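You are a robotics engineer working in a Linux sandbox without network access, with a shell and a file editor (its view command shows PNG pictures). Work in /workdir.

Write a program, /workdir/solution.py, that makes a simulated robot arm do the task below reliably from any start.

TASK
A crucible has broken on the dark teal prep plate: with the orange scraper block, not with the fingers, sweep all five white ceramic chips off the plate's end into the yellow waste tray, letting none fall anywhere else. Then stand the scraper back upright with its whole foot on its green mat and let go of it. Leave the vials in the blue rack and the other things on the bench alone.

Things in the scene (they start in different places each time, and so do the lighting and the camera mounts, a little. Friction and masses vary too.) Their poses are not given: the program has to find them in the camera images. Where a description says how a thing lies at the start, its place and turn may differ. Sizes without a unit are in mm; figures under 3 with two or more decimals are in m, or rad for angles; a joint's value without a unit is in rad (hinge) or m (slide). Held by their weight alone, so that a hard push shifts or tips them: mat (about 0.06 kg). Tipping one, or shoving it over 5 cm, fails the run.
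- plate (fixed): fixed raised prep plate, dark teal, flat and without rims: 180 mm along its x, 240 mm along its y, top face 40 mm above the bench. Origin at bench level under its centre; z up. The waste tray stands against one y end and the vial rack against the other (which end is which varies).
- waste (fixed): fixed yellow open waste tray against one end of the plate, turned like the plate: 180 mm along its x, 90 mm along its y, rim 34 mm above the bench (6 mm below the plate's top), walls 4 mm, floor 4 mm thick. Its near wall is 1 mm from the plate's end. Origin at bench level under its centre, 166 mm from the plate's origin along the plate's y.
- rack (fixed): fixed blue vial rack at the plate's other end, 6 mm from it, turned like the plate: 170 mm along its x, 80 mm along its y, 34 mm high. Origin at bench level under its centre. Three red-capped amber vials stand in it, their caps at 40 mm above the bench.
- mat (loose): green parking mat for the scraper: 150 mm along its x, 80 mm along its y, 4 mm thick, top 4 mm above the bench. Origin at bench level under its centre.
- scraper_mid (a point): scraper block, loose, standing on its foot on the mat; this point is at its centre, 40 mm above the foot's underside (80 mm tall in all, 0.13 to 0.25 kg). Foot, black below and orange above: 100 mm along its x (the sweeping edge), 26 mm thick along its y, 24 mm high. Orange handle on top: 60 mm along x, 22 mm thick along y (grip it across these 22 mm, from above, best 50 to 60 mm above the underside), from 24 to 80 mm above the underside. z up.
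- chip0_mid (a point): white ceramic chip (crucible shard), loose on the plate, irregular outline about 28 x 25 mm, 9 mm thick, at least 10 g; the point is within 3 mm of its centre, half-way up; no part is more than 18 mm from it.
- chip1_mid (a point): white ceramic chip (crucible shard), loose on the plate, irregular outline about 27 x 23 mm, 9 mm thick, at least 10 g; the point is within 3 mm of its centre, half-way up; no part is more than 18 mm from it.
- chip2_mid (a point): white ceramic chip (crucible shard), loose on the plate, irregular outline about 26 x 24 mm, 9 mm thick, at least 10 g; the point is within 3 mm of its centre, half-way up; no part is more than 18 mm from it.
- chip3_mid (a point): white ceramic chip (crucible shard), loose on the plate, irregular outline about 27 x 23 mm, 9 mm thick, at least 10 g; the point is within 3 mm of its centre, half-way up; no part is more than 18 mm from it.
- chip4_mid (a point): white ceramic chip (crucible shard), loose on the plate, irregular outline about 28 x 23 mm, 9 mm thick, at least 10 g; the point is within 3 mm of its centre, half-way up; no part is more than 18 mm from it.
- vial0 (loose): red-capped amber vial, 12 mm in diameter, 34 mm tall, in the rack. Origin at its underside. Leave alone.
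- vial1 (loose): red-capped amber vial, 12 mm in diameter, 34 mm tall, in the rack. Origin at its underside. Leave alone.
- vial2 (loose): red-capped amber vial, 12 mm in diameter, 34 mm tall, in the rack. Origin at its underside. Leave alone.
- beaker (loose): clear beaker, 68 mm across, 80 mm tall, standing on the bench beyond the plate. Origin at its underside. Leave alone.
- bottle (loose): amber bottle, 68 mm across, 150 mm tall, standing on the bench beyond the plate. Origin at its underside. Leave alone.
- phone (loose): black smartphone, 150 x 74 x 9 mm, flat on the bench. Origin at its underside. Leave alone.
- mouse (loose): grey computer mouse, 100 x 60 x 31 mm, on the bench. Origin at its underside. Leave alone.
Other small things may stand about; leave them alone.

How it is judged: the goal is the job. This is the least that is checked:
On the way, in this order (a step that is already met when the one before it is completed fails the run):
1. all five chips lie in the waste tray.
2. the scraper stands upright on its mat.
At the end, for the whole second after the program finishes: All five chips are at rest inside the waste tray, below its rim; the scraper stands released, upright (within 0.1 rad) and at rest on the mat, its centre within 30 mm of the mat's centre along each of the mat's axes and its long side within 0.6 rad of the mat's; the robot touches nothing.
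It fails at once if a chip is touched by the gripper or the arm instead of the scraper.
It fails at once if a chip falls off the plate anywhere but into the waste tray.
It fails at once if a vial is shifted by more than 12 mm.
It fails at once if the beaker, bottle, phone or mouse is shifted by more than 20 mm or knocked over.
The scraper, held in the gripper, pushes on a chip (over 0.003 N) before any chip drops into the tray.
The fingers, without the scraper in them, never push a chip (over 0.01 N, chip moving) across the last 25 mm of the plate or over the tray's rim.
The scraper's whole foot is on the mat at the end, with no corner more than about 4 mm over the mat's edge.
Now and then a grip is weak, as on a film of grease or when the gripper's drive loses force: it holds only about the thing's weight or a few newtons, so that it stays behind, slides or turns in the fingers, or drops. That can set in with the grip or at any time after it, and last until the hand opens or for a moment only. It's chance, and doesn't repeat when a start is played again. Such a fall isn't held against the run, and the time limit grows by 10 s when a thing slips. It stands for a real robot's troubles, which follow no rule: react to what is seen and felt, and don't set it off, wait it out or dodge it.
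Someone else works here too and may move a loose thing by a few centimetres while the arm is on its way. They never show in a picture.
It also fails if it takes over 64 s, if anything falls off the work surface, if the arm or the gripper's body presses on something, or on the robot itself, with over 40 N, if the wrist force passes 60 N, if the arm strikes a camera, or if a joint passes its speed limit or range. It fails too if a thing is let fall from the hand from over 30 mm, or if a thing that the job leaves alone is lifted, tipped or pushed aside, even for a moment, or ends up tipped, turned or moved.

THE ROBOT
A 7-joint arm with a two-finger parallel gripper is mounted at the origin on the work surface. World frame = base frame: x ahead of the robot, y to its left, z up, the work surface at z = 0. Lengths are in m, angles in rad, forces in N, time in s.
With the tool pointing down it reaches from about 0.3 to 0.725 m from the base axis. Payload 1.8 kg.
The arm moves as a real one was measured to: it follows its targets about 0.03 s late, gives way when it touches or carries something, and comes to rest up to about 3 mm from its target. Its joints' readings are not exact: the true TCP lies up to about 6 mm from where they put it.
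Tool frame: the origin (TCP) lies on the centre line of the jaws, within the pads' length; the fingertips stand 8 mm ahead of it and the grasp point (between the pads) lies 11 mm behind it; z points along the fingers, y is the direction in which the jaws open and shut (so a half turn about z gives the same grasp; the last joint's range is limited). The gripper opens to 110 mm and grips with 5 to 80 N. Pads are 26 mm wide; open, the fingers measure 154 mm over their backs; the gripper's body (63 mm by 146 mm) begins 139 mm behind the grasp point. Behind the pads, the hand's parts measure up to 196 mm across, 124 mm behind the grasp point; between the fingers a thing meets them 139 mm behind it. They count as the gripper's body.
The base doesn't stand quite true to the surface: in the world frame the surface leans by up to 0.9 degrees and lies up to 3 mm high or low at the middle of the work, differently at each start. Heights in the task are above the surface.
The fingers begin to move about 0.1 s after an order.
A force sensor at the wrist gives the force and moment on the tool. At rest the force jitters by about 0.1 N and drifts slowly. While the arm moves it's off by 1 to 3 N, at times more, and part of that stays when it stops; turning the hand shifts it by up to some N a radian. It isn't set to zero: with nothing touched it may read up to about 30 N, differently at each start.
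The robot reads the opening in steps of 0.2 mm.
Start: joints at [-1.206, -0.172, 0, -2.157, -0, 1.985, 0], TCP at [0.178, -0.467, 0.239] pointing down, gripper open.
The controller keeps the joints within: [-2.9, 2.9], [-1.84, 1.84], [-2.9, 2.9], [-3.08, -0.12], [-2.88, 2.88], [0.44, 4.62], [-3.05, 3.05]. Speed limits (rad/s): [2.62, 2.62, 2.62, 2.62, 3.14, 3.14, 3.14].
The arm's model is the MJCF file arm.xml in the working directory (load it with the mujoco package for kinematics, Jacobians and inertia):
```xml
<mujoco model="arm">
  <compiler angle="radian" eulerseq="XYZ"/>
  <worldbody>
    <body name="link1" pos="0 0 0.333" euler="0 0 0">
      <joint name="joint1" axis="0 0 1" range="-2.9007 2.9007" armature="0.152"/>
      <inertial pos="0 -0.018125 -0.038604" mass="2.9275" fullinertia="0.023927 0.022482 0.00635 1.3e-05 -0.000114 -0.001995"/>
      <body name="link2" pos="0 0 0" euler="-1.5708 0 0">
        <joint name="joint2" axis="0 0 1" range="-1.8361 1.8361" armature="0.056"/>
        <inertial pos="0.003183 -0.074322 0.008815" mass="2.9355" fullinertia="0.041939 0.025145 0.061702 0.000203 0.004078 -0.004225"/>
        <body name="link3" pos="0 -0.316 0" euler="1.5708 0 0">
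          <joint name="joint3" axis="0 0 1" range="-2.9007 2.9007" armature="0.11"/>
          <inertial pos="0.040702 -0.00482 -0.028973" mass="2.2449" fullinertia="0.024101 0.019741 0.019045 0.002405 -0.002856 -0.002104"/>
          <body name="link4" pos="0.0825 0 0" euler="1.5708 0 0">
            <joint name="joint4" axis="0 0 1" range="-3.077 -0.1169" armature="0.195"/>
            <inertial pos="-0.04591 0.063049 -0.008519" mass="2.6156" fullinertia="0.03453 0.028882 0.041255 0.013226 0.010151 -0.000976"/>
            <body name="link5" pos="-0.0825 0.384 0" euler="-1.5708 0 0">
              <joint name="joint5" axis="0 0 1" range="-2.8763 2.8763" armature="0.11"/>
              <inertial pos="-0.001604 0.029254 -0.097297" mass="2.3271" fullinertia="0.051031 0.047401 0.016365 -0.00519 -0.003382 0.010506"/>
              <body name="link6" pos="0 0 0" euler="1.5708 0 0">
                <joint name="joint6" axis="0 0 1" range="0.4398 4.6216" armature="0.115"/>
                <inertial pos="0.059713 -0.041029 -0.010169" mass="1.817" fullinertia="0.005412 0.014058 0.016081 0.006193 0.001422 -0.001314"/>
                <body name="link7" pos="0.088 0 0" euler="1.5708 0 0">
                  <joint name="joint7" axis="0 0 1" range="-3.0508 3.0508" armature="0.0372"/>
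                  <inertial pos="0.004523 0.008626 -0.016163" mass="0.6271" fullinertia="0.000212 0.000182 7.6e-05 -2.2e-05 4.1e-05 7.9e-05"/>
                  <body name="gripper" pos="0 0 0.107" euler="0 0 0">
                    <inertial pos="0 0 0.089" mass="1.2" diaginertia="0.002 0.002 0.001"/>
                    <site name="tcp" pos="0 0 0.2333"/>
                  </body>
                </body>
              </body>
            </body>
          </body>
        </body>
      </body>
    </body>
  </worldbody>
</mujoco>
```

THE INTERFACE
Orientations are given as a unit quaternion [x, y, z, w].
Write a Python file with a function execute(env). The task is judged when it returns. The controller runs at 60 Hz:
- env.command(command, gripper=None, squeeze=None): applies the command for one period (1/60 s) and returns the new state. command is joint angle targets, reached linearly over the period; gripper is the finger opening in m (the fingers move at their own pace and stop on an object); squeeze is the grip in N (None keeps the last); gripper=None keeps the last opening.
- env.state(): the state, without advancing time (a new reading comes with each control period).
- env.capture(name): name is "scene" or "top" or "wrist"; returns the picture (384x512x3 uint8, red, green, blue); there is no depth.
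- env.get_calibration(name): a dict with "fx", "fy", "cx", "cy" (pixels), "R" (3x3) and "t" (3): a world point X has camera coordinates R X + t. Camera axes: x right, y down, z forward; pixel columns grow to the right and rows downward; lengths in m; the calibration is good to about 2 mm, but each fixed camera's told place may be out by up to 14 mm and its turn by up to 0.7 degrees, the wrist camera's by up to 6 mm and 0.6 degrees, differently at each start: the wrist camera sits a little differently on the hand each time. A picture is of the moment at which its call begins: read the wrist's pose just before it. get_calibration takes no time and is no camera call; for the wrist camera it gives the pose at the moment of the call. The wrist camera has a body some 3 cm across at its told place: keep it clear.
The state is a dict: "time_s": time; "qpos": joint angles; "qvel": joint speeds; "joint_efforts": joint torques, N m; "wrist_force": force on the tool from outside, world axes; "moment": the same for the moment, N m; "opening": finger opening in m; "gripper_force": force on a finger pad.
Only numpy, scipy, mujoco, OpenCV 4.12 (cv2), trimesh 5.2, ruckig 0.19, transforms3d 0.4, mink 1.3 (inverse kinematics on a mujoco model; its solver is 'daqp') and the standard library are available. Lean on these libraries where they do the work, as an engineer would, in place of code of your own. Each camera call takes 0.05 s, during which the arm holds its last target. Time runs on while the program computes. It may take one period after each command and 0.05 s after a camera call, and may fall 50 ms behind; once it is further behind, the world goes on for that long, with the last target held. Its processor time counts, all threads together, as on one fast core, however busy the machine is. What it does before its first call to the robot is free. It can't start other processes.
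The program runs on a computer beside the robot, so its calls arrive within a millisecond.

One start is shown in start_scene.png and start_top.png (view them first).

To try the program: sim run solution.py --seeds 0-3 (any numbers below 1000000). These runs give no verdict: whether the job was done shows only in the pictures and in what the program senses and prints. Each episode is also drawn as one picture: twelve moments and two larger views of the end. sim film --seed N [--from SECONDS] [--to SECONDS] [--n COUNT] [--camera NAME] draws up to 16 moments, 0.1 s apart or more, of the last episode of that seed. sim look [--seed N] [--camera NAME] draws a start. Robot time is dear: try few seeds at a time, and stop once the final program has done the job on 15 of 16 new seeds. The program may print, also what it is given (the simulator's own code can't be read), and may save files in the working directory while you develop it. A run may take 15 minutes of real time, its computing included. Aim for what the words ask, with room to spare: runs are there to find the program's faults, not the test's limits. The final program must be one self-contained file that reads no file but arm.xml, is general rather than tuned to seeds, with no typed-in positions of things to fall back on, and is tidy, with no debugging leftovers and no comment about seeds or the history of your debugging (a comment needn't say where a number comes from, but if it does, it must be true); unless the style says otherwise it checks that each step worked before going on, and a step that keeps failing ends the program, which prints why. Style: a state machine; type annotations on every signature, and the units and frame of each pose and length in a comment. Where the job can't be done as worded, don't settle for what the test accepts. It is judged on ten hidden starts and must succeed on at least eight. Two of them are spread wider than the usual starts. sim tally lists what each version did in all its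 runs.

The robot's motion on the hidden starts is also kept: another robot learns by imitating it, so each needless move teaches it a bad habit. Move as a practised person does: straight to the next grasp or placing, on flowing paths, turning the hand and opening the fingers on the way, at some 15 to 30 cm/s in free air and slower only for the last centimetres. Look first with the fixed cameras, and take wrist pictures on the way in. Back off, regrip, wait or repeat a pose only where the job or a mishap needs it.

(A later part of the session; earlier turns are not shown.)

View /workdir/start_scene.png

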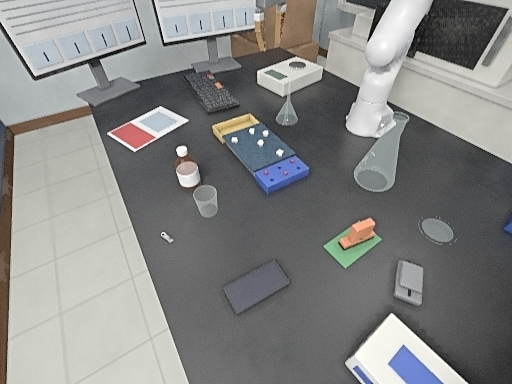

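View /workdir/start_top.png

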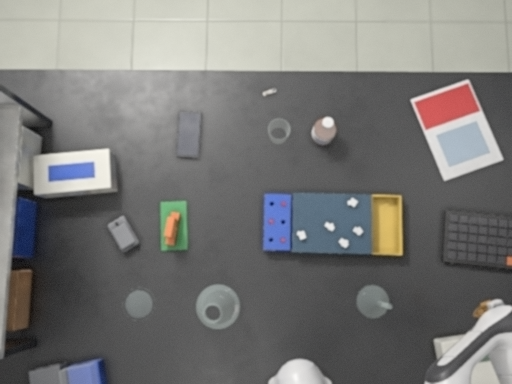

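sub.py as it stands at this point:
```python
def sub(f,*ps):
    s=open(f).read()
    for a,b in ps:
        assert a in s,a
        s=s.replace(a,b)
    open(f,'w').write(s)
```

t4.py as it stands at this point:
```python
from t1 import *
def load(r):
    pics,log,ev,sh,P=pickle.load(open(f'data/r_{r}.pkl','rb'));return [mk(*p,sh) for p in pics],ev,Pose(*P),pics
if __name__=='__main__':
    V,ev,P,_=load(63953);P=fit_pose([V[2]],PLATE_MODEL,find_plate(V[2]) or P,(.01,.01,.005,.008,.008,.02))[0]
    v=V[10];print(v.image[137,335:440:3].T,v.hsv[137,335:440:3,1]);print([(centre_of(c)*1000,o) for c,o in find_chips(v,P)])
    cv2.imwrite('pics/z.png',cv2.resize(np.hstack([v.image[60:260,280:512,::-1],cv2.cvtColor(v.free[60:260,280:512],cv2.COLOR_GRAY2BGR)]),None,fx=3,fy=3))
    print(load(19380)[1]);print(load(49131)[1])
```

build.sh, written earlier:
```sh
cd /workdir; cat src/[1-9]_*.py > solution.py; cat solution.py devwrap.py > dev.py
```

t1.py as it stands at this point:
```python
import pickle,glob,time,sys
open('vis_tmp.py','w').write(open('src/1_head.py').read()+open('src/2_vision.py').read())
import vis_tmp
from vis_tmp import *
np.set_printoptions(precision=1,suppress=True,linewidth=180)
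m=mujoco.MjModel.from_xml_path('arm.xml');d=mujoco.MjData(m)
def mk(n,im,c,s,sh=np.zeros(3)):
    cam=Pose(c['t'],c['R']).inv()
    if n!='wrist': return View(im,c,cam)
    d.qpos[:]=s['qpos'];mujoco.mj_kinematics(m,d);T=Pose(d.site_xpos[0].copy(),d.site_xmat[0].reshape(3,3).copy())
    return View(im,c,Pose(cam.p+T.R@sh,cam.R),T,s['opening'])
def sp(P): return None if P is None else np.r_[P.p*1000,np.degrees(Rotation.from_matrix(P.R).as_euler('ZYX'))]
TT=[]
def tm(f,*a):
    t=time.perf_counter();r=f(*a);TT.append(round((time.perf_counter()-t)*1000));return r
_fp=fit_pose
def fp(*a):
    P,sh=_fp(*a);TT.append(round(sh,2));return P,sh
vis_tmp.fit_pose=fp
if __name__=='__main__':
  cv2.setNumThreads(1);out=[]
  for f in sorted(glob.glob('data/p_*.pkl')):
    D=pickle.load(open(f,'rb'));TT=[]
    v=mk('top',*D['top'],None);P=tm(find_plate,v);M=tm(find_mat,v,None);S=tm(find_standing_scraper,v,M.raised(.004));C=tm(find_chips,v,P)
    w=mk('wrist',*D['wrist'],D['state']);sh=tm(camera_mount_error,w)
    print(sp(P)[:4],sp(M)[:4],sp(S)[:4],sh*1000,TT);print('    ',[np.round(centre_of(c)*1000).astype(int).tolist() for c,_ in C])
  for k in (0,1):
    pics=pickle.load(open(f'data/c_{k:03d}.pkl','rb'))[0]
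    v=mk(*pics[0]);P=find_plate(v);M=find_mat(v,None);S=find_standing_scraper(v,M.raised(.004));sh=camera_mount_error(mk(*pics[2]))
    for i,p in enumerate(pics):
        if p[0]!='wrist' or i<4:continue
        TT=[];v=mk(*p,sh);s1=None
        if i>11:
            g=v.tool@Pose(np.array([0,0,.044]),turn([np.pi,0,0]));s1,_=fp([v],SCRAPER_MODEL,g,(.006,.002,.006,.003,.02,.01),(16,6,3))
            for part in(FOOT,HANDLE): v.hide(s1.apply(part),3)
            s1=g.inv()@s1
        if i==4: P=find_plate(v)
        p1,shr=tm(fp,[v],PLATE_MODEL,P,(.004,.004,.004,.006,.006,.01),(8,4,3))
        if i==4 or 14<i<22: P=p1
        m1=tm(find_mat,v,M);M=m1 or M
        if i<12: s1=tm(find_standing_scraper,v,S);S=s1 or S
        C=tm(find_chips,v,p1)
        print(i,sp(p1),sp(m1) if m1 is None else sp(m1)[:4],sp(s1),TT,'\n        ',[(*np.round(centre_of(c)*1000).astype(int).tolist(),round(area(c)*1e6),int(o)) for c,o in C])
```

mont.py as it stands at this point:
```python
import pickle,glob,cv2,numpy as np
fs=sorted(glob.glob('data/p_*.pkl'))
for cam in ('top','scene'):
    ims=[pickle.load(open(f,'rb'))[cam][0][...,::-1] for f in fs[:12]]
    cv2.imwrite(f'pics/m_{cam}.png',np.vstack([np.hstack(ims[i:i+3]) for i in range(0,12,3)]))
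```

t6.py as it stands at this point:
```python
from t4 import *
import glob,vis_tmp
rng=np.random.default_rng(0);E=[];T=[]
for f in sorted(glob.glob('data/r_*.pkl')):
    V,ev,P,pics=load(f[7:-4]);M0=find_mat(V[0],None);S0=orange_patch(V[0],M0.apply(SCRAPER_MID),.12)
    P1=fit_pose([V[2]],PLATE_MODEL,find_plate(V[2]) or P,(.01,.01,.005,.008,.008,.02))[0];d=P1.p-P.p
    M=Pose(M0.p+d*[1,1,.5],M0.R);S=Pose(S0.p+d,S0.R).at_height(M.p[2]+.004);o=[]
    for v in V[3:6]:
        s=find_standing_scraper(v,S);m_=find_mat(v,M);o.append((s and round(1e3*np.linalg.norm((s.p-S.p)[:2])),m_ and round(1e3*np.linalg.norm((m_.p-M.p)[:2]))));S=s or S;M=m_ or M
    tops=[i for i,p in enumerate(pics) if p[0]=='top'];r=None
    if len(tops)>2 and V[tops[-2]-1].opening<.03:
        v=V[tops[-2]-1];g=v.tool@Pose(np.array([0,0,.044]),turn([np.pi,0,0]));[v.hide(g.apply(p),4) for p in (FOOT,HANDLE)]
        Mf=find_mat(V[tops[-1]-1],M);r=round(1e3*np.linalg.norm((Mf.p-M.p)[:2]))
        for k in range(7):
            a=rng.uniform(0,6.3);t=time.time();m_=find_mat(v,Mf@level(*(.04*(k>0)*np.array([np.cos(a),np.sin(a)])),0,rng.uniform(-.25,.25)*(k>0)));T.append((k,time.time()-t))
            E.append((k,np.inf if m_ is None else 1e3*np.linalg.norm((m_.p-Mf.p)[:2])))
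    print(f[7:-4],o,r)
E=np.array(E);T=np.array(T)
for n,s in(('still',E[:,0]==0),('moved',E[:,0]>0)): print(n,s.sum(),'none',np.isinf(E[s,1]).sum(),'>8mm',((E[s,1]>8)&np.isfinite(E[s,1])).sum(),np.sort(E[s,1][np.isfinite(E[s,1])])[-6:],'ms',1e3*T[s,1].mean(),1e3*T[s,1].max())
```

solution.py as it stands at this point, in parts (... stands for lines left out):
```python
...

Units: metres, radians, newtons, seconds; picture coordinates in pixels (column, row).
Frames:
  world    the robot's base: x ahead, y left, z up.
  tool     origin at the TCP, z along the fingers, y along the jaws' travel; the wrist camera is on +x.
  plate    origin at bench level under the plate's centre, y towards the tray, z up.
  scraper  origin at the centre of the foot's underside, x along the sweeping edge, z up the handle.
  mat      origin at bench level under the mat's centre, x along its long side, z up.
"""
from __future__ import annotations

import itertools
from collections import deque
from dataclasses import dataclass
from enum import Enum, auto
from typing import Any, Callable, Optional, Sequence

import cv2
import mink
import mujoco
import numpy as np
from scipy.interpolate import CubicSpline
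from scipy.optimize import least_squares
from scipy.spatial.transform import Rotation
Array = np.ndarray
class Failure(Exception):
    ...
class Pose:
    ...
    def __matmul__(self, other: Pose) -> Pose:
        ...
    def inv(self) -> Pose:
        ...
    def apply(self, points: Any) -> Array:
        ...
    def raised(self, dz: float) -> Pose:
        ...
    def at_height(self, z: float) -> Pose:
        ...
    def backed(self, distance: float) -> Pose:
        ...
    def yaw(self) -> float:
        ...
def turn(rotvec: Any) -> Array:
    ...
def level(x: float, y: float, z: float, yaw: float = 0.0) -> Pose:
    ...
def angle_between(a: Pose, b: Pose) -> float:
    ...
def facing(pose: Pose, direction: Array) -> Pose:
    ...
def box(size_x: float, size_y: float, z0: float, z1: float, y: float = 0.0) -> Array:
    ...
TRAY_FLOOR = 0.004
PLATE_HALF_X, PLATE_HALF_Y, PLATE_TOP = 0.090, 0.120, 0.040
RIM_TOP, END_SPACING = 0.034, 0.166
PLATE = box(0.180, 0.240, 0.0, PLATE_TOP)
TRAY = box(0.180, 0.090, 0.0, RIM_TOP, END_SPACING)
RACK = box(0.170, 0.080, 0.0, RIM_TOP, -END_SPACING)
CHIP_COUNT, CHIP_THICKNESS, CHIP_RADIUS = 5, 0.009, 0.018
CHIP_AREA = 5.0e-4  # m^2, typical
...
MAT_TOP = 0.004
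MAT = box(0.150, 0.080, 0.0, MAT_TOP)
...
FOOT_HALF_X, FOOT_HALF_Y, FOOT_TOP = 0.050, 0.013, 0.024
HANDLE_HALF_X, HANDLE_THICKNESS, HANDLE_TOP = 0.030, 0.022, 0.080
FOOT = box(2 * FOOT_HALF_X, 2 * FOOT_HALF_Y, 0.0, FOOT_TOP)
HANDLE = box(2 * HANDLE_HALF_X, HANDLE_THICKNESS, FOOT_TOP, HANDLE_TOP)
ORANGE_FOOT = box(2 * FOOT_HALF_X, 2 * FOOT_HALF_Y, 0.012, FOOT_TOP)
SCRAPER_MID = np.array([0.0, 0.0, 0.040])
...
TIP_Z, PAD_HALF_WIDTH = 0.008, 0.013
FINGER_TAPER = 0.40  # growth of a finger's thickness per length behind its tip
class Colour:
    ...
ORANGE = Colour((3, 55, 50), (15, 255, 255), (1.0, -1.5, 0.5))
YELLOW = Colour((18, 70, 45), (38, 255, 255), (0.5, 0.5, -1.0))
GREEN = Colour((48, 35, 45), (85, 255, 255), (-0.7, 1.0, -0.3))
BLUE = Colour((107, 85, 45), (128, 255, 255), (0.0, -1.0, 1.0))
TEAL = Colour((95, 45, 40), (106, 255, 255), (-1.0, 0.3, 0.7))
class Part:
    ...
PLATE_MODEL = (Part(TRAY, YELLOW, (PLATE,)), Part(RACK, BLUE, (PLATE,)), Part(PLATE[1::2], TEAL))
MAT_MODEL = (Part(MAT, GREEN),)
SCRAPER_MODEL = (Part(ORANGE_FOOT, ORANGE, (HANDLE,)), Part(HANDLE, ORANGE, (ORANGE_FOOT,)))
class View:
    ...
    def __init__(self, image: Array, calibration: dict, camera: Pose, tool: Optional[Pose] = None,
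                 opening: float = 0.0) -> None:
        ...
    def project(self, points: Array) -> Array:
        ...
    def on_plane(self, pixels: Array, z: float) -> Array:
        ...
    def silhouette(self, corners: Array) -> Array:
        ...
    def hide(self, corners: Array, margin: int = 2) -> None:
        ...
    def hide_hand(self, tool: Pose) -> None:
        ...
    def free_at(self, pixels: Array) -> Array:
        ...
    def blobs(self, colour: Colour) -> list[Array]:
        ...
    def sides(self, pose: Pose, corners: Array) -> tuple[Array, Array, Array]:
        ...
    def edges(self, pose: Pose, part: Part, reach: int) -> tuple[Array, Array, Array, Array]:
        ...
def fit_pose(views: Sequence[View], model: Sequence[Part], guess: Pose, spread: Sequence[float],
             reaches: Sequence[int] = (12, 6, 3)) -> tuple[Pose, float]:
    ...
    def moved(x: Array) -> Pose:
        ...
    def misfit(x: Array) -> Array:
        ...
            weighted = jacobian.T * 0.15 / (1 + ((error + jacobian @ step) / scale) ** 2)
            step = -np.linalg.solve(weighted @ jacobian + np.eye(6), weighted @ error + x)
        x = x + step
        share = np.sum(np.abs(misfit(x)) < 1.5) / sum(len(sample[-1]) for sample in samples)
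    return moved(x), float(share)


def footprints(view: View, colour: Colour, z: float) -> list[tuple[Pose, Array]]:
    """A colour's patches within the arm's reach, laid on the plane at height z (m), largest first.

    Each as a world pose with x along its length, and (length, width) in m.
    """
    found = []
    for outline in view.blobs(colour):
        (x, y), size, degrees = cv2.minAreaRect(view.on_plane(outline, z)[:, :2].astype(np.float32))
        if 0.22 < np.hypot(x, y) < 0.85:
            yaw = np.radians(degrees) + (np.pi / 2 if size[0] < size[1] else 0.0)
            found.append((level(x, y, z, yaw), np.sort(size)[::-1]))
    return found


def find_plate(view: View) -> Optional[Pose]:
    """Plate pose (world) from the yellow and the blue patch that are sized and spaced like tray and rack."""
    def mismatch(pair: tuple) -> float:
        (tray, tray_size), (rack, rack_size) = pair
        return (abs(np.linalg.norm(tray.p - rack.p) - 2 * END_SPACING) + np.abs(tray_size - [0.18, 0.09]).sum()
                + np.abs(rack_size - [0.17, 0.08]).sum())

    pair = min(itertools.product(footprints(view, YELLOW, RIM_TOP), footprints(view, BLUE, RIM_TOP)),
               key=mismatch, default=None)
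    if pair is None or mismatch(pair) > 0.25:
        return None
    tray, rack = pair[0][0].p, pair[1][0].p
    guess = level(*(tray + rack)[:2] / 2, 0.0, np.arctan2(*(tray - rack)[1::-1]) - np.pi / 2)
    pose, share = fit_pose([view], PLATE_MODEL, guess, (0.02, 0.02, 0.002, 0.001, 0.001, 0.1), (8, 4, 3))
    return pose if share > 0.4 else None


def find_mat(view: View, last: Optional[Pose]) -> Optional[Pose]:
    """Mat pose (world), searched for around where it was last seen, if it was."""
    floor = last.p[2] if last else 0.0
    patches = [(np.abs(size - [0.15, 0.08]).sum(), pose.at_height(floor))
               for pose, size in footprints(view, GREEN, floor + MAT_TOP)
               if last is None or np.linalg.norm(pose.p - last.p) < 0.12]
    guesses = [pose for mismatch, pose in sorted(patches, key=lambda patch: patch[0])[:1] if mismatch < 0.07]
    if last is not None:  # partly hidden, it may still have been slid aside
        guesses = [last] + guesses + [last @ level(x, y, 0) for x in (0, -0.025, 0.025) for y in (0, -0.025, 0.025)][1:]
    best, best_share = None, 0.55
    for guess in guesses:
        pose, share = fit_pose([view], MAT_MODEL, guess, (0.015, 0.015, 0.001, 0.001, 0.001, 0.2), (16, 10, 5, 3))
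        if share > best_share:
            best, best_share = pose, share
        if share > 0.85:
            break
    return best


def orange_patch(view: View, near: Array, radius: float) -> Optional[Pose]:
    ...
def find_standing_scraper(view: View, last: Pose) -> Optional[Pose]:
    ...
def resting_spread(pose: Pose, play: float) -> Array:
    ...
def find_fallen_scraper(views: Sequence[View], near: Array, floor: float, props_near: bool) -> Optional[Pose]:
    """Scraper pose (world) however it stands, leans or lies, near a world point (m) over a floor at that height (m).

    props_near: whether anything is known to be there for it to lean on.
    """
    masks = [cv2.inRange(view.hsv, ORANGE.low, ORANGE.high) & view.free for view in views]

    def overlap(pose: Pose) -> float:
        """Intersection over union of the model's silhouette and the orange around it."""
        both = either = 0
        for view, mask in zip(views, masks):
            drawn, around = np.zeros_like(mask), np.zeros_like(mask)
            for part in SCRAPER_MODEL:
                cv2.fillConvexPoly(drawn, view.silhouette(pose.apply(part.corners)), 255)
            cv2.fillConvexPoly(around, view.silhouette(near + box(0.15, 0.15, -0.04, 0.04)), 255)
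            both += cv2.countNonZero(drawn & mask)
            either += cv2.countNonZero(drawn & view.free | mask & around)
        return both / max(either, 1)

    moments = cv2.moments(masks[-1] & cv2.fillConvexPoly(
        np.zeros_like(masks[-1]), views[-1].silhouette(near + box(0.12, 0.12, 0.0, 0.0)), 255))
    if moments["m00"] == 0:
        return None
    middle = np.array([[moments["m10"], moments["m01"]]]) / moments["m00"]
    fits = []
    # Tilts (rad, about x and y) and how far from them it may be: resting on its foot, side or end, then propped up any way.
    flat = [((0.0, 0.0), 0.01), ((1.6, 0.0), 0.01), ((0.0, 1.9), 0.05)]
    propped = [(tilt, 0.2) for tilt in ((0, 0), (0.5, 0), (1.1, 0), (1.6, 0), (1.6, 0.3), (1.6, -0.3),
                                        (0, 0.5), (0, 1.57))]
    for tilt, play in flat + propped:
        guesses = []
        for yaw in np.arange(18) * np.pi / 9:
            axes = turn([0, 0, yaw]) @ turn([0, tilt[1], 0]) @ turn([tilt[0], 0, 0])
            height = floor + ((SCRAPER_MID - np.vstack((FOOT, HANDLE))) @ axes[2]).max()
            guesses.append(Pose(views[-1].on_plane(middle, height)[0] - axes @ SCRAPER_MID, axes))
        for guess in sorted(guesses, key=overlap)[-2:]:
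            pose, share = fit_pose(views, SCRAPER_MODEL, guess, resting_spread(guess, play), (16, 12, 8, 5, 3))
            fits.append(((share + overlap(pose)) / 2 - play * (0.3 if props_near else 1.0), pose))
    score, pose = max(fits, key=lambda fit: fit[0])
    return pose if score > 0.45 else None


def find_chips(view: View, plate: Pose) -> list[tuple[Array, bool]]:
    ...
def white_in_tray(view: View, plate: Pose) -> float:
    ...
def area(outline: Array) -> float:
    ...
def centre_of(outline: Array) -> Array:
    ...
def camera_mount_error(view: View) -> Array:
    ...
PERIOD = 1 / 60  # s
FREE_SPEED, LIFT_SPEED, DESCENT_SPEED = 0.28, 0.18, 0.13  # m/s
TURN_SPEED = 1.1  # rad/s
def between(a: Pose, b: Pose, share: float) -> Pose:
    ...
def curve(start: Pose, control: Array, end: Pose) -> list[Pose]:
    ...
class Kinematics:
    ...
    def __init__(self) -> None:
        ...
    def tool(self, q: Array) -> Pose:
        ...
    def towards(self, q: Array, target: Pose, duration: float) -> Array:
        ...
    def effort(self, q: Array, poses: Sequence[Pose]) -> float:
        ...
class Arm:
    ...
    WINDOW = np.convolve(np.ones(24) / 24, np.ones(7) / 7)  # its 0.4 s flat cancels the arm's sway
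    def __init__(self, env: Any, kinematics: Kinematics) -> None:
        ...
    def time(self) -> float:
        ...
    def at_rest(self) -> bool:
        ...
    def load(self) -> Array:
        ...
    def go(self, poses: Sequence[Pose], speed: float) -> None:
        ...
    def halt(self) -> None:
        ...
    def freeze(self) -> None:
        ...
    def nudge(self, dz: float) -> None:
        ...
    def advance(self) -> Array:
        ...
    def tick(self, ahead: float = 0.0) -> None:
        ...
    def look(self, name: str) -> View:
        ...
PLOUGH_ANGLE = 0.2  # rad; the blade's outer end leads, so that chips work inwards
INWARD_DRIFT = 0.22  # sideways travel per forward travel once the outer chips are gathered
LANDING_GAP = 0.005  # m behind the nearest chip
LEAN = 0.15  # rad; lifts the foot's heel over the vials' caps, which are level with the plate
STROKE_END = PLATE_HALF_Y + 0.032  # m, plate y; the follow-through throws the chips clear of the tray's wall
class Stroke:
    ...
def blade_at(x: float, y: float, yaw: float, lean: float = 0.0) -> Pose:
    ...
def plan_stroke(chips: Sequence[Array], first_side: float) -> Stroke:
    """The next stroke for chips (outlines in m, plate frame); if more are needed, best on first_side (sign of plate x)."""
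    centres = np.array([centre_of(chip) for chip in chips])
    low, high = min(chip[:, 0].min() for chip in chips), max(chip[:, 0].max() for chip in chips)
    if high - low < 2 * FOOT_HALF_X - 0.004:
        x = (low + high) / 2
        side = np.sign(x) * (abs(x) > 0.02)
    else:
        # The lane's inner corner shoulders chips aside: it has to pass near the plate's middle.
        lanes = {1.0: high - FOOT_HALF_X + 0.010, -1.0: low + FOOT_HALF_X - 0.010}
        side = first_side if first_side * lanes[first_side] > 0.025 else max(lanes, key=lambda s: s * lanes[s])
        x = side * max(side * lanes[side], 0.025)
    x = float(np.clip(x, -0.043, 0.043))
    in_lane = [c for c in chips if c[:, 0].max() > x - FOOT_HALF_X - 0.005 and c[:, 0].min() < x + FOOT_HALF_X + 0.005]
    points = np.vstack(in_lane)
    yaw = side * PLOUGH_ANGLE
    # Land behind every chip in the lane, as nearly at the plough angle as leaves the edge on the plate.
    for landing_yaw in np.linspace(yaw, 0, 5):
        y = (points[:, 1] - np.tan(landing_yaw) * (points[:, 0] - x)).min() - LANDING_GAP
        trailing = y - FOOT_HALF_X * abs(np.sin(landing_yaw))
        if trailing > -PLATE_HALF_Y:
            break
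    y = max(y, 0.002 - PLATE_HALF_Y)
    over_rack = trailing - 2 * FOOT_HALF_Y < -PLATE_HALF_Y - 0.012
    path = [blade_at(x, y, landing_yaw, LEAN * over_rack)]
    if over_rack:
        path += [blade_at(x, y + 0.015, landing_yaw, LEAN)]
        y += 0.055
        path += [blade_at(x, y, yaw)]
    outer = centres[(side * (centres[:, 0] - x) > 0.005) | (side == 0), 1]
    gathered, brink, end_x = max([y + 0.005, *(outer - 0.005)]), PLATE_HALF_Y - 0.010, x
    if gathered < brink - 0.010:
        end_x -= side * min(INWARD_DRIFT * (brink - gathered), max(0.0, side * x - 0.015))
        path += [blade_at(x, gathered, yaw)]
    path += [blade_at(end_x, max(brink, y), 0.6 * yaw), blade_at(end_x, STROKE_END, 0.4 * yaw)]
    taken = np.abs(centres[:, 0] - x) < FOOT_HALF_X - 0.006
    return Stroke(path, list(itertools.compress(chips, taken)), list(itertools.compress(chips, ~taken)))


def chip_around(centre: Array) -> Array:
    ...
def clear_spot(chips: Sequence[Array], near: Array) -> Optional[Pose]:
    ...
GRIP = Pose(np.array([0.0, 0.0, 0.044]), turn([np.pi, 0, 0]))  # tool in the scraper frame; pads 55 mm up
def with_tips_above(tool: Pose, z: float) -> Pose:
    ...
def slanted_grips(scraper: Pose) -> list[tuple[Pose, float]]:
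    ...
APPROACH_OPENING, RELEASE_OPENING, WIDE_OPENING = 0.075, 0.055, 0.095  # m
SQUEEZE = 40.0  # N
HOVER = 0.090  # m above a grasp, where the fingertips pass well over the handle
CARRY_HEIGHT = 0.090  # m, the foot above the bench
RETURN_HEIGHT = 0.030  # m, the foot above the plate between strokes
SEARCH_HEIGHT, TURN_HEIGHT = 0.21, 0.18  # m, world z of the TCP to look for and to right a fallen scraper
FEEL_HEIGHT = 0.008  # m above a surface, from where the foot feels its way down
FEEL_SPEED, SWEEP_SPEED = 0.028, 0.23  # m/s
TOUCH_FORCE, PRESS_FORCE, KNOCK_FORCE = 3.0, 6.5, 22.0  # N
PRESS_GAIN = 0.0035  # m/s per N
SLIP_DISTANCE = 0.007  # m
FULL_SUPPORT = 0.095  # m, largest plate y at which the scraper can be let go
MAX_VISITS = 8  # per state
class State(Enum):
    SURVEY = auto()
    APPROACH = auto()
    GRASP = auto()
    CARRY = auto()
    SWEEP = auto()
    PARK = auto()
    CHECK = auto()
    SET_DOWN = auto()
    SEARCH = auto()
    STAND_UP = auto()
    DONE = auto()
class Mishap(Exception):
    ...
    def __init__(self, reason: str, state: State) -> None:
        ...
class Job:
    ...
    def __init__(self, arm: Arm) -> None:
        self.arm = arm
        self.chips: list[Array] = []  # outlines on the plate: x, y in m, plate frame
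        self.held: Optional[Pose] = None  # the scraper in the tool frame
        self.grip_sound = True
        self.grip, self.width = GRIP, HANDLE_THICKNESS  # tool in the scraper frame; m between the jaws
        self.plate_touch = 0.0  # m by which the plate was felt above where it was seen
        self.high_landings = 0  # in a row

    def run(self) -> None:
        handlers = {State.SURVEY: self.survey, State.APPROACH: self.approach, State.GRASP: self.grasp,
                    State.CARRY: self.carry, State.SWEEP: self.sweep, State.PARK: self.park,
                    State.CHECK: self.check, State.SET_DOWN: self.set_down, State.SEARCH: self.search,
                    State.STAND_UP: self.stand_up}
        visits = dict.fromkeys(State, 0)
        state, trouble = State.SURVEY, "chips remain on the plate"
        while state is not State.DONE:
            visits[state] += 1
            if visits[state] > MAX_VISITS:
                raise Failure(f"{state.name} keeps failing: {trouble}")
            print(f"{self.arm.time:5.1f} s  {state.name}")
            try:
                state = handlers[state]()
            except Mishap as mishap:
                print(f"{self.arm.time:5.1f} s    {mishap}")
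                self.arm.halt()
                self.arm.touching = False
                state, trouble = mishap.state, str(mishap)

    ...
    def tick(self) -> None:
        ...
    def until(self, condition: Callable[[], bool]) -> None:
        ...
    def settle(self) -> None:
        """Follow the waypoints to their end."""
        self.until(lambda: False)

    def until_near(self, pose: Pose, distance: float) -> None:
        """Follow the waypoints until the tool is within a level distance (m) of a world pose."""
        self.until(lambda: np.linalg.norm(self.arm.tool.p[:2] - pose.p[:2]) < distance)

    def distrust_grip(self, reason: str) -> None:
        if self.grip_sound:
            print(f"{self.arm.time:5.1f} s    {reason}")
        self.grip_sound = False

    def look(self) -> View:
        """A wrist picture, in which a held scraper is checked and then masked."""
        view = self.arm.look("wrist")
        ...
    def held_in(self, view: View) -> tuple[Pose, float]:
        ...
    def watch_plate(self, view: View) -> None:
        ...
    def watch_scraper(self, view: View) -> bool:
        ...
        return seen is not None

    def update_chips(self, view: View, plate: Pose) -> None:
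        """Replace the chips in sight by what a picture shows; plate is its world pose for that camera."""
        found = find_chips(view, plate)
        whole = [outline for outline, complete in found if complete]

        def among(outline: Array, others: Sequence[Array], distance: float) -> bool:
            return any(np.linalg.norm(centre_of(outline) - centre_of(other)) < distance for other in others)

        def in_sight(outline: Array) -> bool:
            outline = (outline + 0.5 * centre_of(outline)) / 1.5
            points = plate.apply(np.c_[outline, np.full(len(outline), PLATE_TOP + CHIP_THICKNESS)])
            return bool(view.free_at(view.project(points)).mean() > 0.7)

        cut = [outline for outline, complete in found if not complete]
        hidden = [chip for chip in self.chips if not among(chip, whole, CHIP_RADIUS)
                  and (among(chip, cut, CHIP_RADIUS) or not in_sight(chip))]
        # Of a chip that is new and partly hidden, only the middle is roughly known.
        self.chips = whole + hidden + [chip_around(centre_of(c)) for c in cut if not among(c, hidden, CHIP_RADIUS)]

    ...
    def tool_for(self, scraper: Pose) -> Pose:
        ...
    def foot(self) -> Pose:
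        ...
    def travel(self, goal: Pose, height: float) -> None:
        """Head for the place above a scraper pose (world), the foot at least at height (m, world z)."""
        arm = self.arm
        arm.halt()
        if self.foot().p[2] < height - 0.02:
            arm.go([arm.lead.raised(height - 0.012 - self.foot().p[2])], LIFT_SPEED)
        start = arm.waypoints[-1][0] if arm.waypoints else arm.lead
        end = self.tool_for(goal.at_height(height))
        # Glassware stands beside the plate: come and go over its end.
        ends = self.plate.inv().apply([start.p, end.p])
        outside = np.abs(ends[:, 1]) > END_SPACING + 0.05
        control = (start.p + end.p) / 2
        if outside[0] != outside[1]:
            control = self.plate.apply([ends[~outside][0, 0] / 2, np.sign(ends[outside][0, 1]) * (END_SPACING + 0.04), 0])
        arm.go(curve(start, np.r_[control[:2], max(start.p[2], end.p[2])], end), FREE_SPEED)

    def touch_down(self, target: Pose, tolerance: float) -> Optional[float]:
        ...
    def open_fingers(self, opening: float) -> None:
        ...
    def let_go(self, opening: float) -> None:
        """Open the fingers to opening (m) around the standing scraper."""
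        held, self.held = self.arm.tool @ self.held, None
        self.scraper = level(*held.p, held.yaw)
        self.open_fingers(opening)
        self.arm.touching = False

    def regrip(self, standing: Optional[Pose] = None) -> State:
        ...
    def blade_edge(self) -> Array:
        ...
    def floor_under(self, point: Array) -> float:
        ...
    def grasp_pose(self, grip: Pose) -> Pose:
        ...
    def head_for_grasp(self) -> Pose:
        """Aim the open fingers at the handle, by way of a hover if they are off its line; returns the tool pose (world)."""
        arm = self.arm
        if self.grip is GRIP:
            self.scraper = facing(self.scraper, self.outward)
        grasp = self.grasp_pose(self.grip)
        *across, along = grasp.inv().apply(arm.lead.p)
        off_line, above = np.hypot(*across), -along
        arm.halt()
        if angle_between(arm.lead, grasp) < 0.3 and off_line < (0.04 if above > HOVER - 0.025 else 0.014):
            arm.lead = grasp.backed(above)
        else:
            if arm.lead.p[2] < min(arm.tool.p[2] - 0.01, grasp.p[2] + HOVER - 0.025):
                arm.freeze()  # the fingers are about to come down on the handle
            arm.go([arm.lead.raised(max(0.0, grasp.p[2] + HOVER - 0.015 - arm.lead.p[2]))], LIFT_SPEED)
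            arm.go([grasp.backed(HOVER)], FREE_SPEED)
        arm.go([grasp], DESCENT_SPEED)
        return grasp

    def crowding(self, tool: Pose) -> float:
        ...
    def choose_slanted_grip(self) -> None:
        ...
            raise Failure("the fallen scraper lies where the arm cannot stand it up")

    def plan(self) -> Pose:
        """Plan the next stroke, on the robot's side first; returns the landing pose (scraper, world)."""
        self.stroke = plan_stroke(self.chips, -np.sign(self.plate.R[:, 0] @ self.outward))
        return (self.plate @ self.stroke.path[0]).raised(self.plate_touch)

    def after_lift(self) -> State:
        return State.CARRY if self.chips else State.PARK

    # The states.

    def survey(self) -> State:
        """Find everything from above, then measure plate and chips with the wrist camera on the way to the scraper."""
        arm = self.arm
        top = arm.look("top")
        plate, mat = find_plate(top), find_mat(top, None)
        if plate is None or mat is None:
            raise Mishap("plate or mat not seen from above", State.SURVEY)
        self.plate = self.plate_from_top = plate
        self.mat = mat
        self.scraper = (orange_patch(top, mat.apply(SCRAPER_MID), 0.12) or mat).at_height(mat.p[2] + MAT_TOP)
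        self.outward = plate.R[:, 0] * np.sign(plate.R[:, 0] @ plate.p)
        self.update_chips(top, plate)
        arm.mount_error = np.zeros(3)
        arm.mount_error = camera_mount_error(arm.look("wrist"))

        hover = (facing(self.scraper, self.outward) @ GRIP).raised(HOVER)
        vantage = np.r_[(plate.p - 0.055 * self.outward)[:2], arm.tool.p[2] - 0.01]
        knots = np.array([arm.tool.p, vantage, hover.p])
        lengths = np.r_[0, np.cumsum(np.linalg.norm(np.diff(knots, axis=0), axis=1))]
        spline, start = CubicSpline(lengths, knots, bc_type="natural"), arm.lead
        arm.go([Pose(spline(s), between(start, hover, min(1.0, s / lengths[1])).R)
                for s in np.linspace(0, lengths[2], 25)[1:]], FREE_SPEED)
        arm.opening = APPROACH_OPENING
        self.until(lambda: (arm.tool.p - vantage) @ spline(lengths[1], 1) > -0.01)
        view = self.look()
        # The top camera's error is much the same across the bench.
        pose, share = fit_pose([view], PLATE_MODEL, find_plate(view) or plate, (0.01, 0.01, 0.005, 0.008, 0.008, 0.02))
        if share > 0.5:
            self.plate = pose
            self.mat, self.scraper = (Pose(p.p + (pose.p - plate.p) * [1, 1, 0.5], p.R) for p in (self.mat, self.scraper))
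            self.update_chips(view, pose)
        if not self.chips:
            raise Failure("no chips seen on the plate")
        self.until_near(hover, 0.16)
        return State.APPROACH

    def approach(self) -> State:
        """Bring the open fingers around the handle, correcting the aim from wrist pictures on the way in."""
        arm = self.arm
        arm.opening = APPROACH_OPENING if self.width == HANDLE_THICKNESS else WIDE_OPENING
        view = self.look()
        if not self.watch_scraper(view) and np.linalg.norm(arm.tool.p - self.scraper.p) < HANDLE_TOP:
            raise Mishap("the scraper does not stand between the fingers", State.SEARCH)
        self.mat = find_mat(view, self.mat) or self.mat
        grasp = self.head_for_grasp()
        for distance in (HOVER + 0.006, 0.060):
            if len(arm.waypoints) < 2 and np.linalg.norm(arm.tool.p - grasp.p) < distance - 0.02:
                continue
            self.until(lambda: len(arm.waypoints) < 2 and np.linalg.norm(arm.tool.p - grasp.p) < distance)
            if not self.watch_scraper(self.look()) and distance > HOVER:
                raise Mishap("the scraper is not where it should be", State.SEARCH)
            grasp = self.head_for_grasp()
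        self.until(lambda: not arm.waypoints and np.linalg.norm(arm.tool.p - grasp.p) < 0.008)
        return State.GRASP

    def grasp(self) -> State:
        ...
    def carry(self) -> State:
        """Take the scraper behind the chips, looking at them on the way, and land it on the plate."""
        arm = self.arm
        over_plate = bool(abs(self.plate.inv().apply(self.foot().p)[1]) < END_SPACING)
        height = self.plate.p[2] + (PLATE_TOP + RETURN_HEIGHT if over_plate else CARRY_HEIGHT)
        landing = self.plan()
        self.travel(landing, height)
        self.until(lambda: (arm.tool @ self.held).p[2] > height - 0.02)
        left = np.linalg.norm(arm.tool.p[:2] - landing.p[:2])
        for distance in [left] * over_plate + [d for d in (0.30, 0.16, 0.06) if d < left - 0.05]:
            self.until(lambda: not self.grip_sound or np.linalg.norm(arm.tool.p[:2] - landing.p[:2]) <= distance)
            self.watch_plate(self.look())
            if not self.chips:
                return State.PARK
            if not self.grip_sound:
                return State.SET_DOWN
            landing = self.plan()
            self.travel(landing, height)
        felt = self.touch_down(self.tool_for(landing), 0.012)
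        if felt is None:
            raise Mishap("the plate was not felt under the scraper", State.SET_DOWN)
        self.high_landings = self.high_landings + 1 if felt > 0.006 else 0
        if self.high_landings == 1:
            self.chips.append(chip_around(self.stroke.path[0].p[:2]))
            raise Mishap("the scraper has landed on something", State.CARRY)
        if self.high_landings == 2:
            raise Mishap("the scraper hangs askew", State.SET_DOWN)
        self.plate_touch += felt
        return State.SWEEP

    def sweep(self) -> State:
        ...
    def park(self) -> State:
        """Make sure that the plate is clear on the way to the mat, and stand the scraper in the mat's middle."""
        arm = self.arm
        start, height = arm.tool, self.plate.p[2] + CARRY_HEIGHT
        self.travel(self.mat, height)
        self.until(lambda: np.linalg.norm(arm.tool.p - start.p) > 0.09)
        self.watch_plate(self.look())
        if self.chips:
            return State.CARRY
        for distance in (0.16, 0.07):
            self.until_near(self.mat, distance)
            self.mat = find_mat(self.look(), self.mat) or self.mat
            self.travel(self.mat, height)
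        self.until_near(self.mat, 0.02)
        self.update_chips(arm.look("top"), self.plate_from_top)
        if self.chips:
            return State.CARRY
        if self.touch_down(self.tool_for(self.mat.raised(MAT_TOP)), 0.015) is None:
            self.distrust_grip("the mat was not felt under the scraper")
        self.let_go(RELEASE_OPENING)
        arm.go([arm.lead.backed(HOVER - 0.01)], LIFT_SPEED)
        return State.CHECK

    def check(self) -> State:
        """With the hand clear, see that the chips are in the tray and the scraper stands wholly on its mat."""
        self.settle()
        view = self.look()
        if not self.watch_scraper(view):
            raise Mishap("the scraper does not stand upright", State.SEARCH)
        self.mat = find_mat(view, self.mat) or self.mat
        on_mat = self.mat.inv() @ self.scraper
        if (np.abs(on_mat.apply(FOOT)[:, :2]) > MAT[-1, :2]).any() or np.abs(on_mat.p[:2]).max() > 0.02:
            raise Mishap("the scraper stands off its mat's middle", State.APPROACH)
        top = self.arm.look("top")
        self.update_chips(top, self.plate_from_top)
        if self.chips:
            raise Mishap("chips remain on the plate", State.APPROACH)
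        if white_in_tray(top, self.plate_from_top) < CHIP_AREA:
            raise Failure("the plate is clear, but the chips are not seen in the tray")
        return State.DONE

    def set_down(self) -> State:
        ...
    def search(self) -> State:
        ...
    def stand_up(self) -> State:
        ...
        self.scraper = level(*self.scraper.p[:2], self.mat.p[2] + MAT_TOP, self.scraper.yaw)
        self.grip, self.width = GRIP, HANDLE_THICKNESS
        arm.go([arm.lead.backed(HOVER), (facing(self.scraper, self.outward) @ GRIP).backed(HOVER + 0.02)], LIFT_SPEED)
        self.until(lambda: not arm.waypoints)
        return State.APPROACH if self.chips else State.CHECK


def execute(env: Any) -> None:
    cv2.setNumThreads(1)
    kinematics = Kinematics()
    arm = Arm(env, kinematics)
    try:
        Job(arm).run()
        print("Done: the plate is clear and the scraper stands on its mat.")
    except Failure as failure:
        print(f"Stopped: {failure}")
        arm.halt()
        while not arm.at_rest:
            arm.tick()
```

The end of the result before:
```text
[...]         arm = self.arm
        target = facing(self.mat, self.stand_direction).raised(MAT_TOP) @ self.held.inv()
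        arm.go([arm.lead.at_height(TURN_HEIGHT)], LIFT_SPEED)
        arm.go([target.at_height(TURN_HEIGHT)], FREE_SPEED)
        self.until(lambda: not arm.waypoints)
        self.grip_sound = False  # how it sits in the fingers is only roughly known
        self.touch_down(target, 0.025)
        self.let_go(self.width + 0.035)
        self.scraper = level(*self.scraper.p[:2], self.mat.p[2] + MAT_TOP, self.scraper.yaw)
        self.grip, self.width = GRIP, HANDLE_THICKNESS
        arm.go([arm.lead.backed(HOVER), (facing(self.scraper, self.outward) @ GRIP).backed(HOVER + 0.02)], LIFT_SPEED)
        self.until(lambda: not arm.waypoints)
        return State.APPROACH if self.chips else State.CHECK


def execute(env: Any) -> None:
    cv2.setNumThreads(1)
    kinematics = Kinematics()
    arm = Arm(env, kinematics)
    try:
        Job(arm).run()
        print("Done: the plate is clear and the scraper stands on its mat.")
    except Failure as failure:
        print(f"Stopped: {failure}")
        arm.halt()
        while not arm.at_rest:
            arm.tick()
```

```bash
cd /workdir; python - <<'E'
from sub import sub
sub('src/2_vision.py',
('''def footprints(''','''def best_fit(view: View, model: Sequence[Part], guesses: Sequence[Optional[Pose]],
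             spread: Sequence[float]) -> Optional[Pose]:
    """The first very good fit from the guesses (world poses), else the best fair one; spread as for fit_pose."""
    best, best_share = None, 0.55
    for guess in filter(None, guesses):
        pose, share = fit_pose([view], model, guess, spread, (16, 10, 5, 3))
        if share > best_share:
            best, best_share = pose, share
        if share > 0.8:
            break
    return best


def around(pose: Pose) -> list[Pose]:
    """A pose, then copies of it slid 25 mm each way along its own x and y."""
    return [pose @ level(x, y, 0) for x, y in itertools.product((0, -0.025, 0.025), repeat=2)]


def footprints('''),
('''    guess = level(*(tray + rack)[:2] / 2, 0.0, np.arctan2(*(tray - rack)[1::-1]) - np.pi / 2)
    pose, share = fit_pose([view], PLATE_MODEL, guess, (0.02, 0.02, 0.002, 0.001, 0.001, 0.1), (8, 4, 3))
    return pose if share > 0.4 else None
''','''    guess = level(*(tray + rack)[:2] / 2, 0.0, np.arctan2(*(tray - rack)[1::-1]) - np.pi / 2)
    pose, share = fit_pose([view], PLATE_MODEL, guess, (0.02, 0.02, 0.002, 0.001, 0.001, 0.1), (8, 4, 3))
    return pose if share > 0.5 else None
'''),
('''    if last is not None:  # partly hidden, it may still have been slid aside
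        guesses = [last] + guesses + [last @ level(x, y, 0) for x in (0, -0.025, 0.025) for y in (0, -0.025, 0.025)][1:]
    best, best_share = None, 0.55
    for guess in guesses:
        pose, share = fit_pose([view], MAT_MODEL, guess, (0.015, 0.015, 0.001, 0.001, 0.001, 0.2), (16, 10, 5, 3))
        if share > best_share:
            best, best_share = pose, share
        if share > 0.85:
            break
    return best
''','''    if last is not None:  # partly hidden, it may still have been slid aside
        guesses = [last, *guesses, *around(last)[1:]]
    return best_fit(view, MAT_MODEL, guesses, (0.015, 0.015, 0.001, 0.001, 0.001, 0.2))
'''),
('''    """Scraper pose (world) however it stands, leans or lies, near a world point (m) over a floor at that height (m).

    props_near''','''    """Scraper pose (world) however it stands, leans or lies, near a world point (m).

    floor: height (m, world z) of what it rests on.
    props_near'''))
sub('src/4_plan.py',('''    """The next stroke for chips (outlines in m, plate frame); if more are needed, best on first_side (sign of plate x)."""''','''    """The next stroke for chips (outlines in m, plate frame); first_side is the preferred sign of plate x."""'''),
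('''    jaws, width = (np.eye(3)[0], 2 * HANDLE_HALF_X) if abs(scraper.R[2, 0]) < abs(scraper.R[2, 1]) \\
        else (np.eye(3)[1], HANDLE_THICKNESS)
''','''    axis = np.abs(scraper.R[2, :2]).argmin()  # the jaws close along the more level of its x and y
    jaws, width = np.eye(3)[axis], (2 * HANDLE_HALF_X, HANDLE_THICKNESS)[axis]
'''))
s=open('src/5_job.py').read()
a=s.index('    def survey(');b=s.index('    def approach(')
s=s[:a]+'''    def survey(self) -> State:
        """Find everything with the fixed cameras, then measure plate and chips on the way to the scraper."""
        arm = self.arm
        top = arm.look("top")
        plate, mat = find_plate(top), find_mat(top, None)
        if plate is None or mat is None:
            scene = arm.look("scene")
            plate, mat = plate or find_plate(scene), mat or find_mat(scene, None)
        if plate is None or mat is None:
            raise Mishap("the fixed cameras do not show both plate and mat", State.SURVEY)
        self.plate_from_top = best_fit(top, PLATE_MODEL, around(plate), (0.01, 0.01, 0.002, 0.001, 0.001, 0.05)) or plate
        self.update_chips(top, self.plate_from_top)
        scraper = (orange_patch(top, mat.apply(SCRAPER_MID), 0.12) or mat).at_height(mat.p[2] + MAT_TOP)
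        self.outward = plate.R[:, 0] * np.sign(plate.R[:, 0] @ plate.p)
        arm.mount_error = camera_mount_error(arm.look("wrist"))

        # One arc to the scraper, through a place from which the wrist camera sees the whole plate.
        hover = (facing(scraper, self.outward) @ GRIP).raised(HOVER)
        vantage = np.r_[(plate.p - 0.055 * self.outward)[:2], arm.tool.p[2] - 0.01]
        knots = np.array([arm.tool.p, vantage, hover.p])
        lengths = np.r_[0, np.cumsum(np.linalg.norm(np.diff(knots, axis=0), axis=1))]
        spline, start = CubicSpline(lengths, knots, bc_type="natural"), arm.lead
        arm.go([Pose(spline(s), between(start, hover, min(1.0, s / lengths[1])).R)
                for s in np.linspace(0, lengths[2], 25)[1:]], FREE_SPEED)
        arm.opening = APPROACH_OPENING
        for past in (-0.01, 0.05, 0.11):  # m beyond the vantage; the later pictures only if glare spoils the first
            self.until(lambda: (arm.tool.p - vantage) @ spline(lengths[1], 1) > past)
            view = self.look()
            seen = best_fit(view, PLATE_MODEL, [find_plate(view), *around(plate)], (0.01, 0.01, 0.005, 0.008, 0.008, 0.02))
            if seen is not None:
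                break
        else:
            raise Failure("the wrist camera cannot make out the plate")
        self.plate = seen
        self.update_chips(view, seen)
        if not self.chips:
            raise Failure("no chips are seen on the plate")
        # A fixed camera's error is much the same across the bench.
        self.mat, self.scraper = (Pose(pose.p + (seen.p - plate.p) * [1, 1, 0.5], pose.R) for pose in (mat, scraper))
        self.until_near(hover, 0.16)
        return State.APPROACH

'''+s[b:]
open('src/5_job.py','w').write(s)
sub('src/5_job.py',
("        self.plate_from_top = best_fit(top, PLATE_MODEL, around(plate), (0.01, 0.01, 0.002, 0.001, 0.001, 0.05)) or plate\n","        self.plate_from_top = fit_pose([top], PLATE_MODEL, plate, (0.01, 0.01, 0.002, 0.001, 0.001, 0.05))[0]\n"),
("            seen = best_fit(view, PLATE_MODEL, [find_plate(view), *around(plate)], (0.01, 0.01, 0.005, 0.008, 0.008, 0.02))\n","            guesses = [find_plate(view), *around(plate)]\n            seen = best_fit(view, PLATE_MODEL, guesses, (0.01, 0.01, 0.005, 0.008, 0.008, 0.02))\n"),
('''            control = self.plate.apply([ends[~outside][0, 0] / 2, np.sign(ends[outside][0, 1]) * (END_SPACING + 0.04), 0])
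''','''            lane, side = ends[~outside][0, 0], np.sign(ends[outside][0, 1])
            control = self.plate.apply([lane / 2, side * (END_SPACING + 0.04), 0])
'''),
("Aim the open fingers at the handle, by way of a hover if they are off its line; returns the tool pose (world).","Aim the fingers at the handle, by way of a hover if they are off its line; returns the tool pose (world)."),
("the foot at least at height (m, world z)","with the foot at height (m, world z)"),
('''        def among(outline: Array, others: Sequence[Array], distance: float) -> bool:
            return any(np.linalg.norm(centre_of(outline) - centre_of(other)) < distance for other in others)

        def in_sight(outline: Array) -> bool:
            outline = (outline + 0.5 * centre_of(outline)) / 1.5
            points = plate.apply(np.c_[outline, np.full(len(outline), PLATE_TOP + CHIP_THICKNESS)])
''','''        def among(outline: Array, others: Sequence[Array]) -> bool:
            return any(np.linalg.norm(centre_of(outline) - centre_of(other)) < CHIP_RADIUS for other in others)

        def in_sight(outline: Array) -> bool:
            core = (2 * outline + centre_of(outline)) / 3
            points = plate.apply(np.c_[core, np.full(len(core), PLATE_TOP + CHIP_THICKNESS)])
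'''),
('''if not among(chip, whole, CHIP_RADIUS)
                  and (among(chip, cut, CHIP_RADIUS) or not in_sight(chip))]''','''if not among(chip, whole) and (among(chip, cut) or not in_sight(chip))]'''),
("among(c, hidden, CHIP_RADIUS)]\n",'''among(c, hidden)]

    def chips_seen_from_top(self, top: View) -> bool:
        """Whether the top camera shows chips that were missed. After two returns, the wrist camera's word stands."""
        if self.returns < 2:
            self.update_chips(top, self.plate_from_top)
            self.returns += bool(self.chips)
        return bool(self.chips)
'''),
("        self.high_landings = 0  # in a row\n","        self.high_landings = 0  # in a row\n        self.returns = 0  # to the plate, on the top camera's word\n"),
('''        self.update_chips(arm.look("top"), self.plate_from_top)
        if self.chips:
''','''        if self.chips_seen_from_top(arm.look("top")):
'''),
('''        self.update_chips(top, self.plate_from_top)
        if self.chips:
            raise''','''        if self.chips_seen_from_top(top):
            raise'''),
("        held, self.held = self.arm.tool @ self.held, None\n        self.scraper = level(*held.p, held.yaw)\n","        standing, self.held = self.arm.tool @ self.held, None\n        self.scraper = level(*standing.p, standing.yaw)\n"),
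('''        for distance in [left] * over_plate + [d for d in (0.30, 0.16, 0.06) if d < left - 0.05]:
''','''        looks = [distance for distance in (0.30, 0.16, 0.06) if distance < left - 0.05]  # m short of the landing
        for distance in [np.inf, *looks] if over_plate else looks:
'''),
("over_plate = bool(abs(self.plate.inv().apply(self.foot().p)[1]) < END_SPACING)","over_plate = abs(self.plate.inv().apply(self.foot().p)[1]) < END_SPACING"),
("        for distance in (HOVER + 0.006, 0.060):\n","        for distance in (HOVER + 0.006, 0.060):  # m short of the grasp\n"),
("        for distance in (0.16, 0.07):\n","        for distance in (0.16, 0.07):  # m short of the mat\n"),
("        finally:\n","        finally:  # if the stroke is broken off, its chips lie ahead of the blade\n"),
('''    def distrust_grip(self, reason: str) -> None:
''','''    def distrust_grip(self, reason: str) -> None:
        """Note that the scraper needs a new grip before it can sweep."""
'''),
('''    def after_lift(self) -> State:
''','''    def after_lift(self) -> State:
        """Where to go with the scraper in the air."""
'''),
('''    def run(self) -> None:
''','''    def run(self) -> None:
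        """Step through the states until the job is done; raises Failure if it cannot be."""
'''),
('''def execute(env: Any) -> None:
''','''def execute(env: Any) -> None:
    """Do the job, or stop the arm and print why not."""
'''))
sub('src/1_head.py',("  mat      origin at bench level under the mat's centre, x along its long side, z up.\n","""  mat      origin at bench level under the mat's centre, x along its long side, z up.

States:
  SURVEY > APPROACH > GRASP > (CARRY > SWEEP, until the plate is clear) > PARK > CHECK > DONE
  a weak grip:        SET_DOWN > APPROACH
  a dropped scraper:  SEARCH > APPROACH > GRASP, then STAND_UP if it lay on its side
"""))
E
sh build.sh; awk 'length>120{print FNR": "length}' solution.py; cat > t7.py <<'E'
from t4 import *
import t1,glob
for f in sorted(glob.glob('data/p_*.pkl')):
    D=pickle.load(open(f,'rb'));v=mk('scene',*D['scene'],None);t=mk('top',*D['top'],None)
    print([None if a is None else (round(1e3*np.linalg.norm(a.p-b.p)),round(np.degrees((a.yaw-b.yaw+1.57)%np.pi-1.57))) for a,b in ((find_plate(v),find_plate(t)),(find_mat(v,None),find_mat(t,None)))],end=' ')
print()
for f in sorted(glob.glob('data/r_*.pkl')):
    V,ev,P,pics=load(f[7:-4]);t1.TT.clear();g=find_plate(V[2]);a=best_fit(V[2],PLATE_MODEL,[g,*around(P)],(.01,.01,.005,.008,.008,.02));n=list(t1.TT)
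    b=best_fit(V[2],PLATE_MODEL,around(P),(.01,.01,.005,.008,.008,.02));m_=find_mat(V[0],None)
    print(f[7:-4],n,b and round(1e3*np.linalg.norm(a.p-b.p),1),m_ is not None,end=' | ')
E
python t7.py
```

```text
386: 124
[(28, 1), (31, 1)] [(26, 1), (19, 1)] [(20, 1), (15, 0)] [(22, 1), (30, 0)] [(13, 1), (8, 2)] [(10, 1), (7, 1)] [(9, 0), None] [(16, 0), (15, 0)] [(4, 1), (4, 1)] [(21, 0), (23, 1)] [None, (9, 1)] [(16, 0), (15, 1)] 
000 [0.85, 0.85] 0.1 True | 1516 [0.87, 0.87] 0.1 True | 17856 [0.88, 0.88] 0.0 True | 19380 [0.86, 0.87] 0.1 True | 20171 [0.81, 0.85] 0.2 True | 20849 [0.78, 0.87] 0.1 True | 22239 [0.86, 0.87] 0.1 True | 29037 [0.85, 0.86] 0.1 True | 29134 [0.74, 0.85] 0.3 True | 34062 [0.83, 0.82] 0.1 True | 46631 [0.87, 0.87] 0.1 True | 49131 [0.86, 0.86] 0.1 True | 51347 [0.9, 0.9] 0.0 True | 5810 [0.87, 0.87] 0.2 True | 63953 [0.87, 0.87] 0.1 True | 67945 [0.88, 0.87] 0.1 True | 69167 [0.86, 0.86] 0.2 True | 76497 [0.71, 0.71, 0.72, 0.71, 0.39, 0.72, 0.72, 0.39, 0.29, 0.32, 0.0] 0.0 True | 77323 [0.87, 0.87] 0.1 True | 81603 [0.87, 0.87] 0.1 True | 84015 [0.75, 0.8] 0.2 True | 85387 [0.88, 0.87] 0.1 True | 86341 [0.86, 0.87] 0.1 True | 87622 [0.86, 0.87] 0.1 True | 88405 [0.84, 0.86] 0.1 True | 89711 [0.81, 0.86] 0.1 True | 90449 [0.83, 0.86] 0.1 True | 96439 [0.87, 0.87] 0.1 True | 99394 [0.84, 0.88] 0.1 True |
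```

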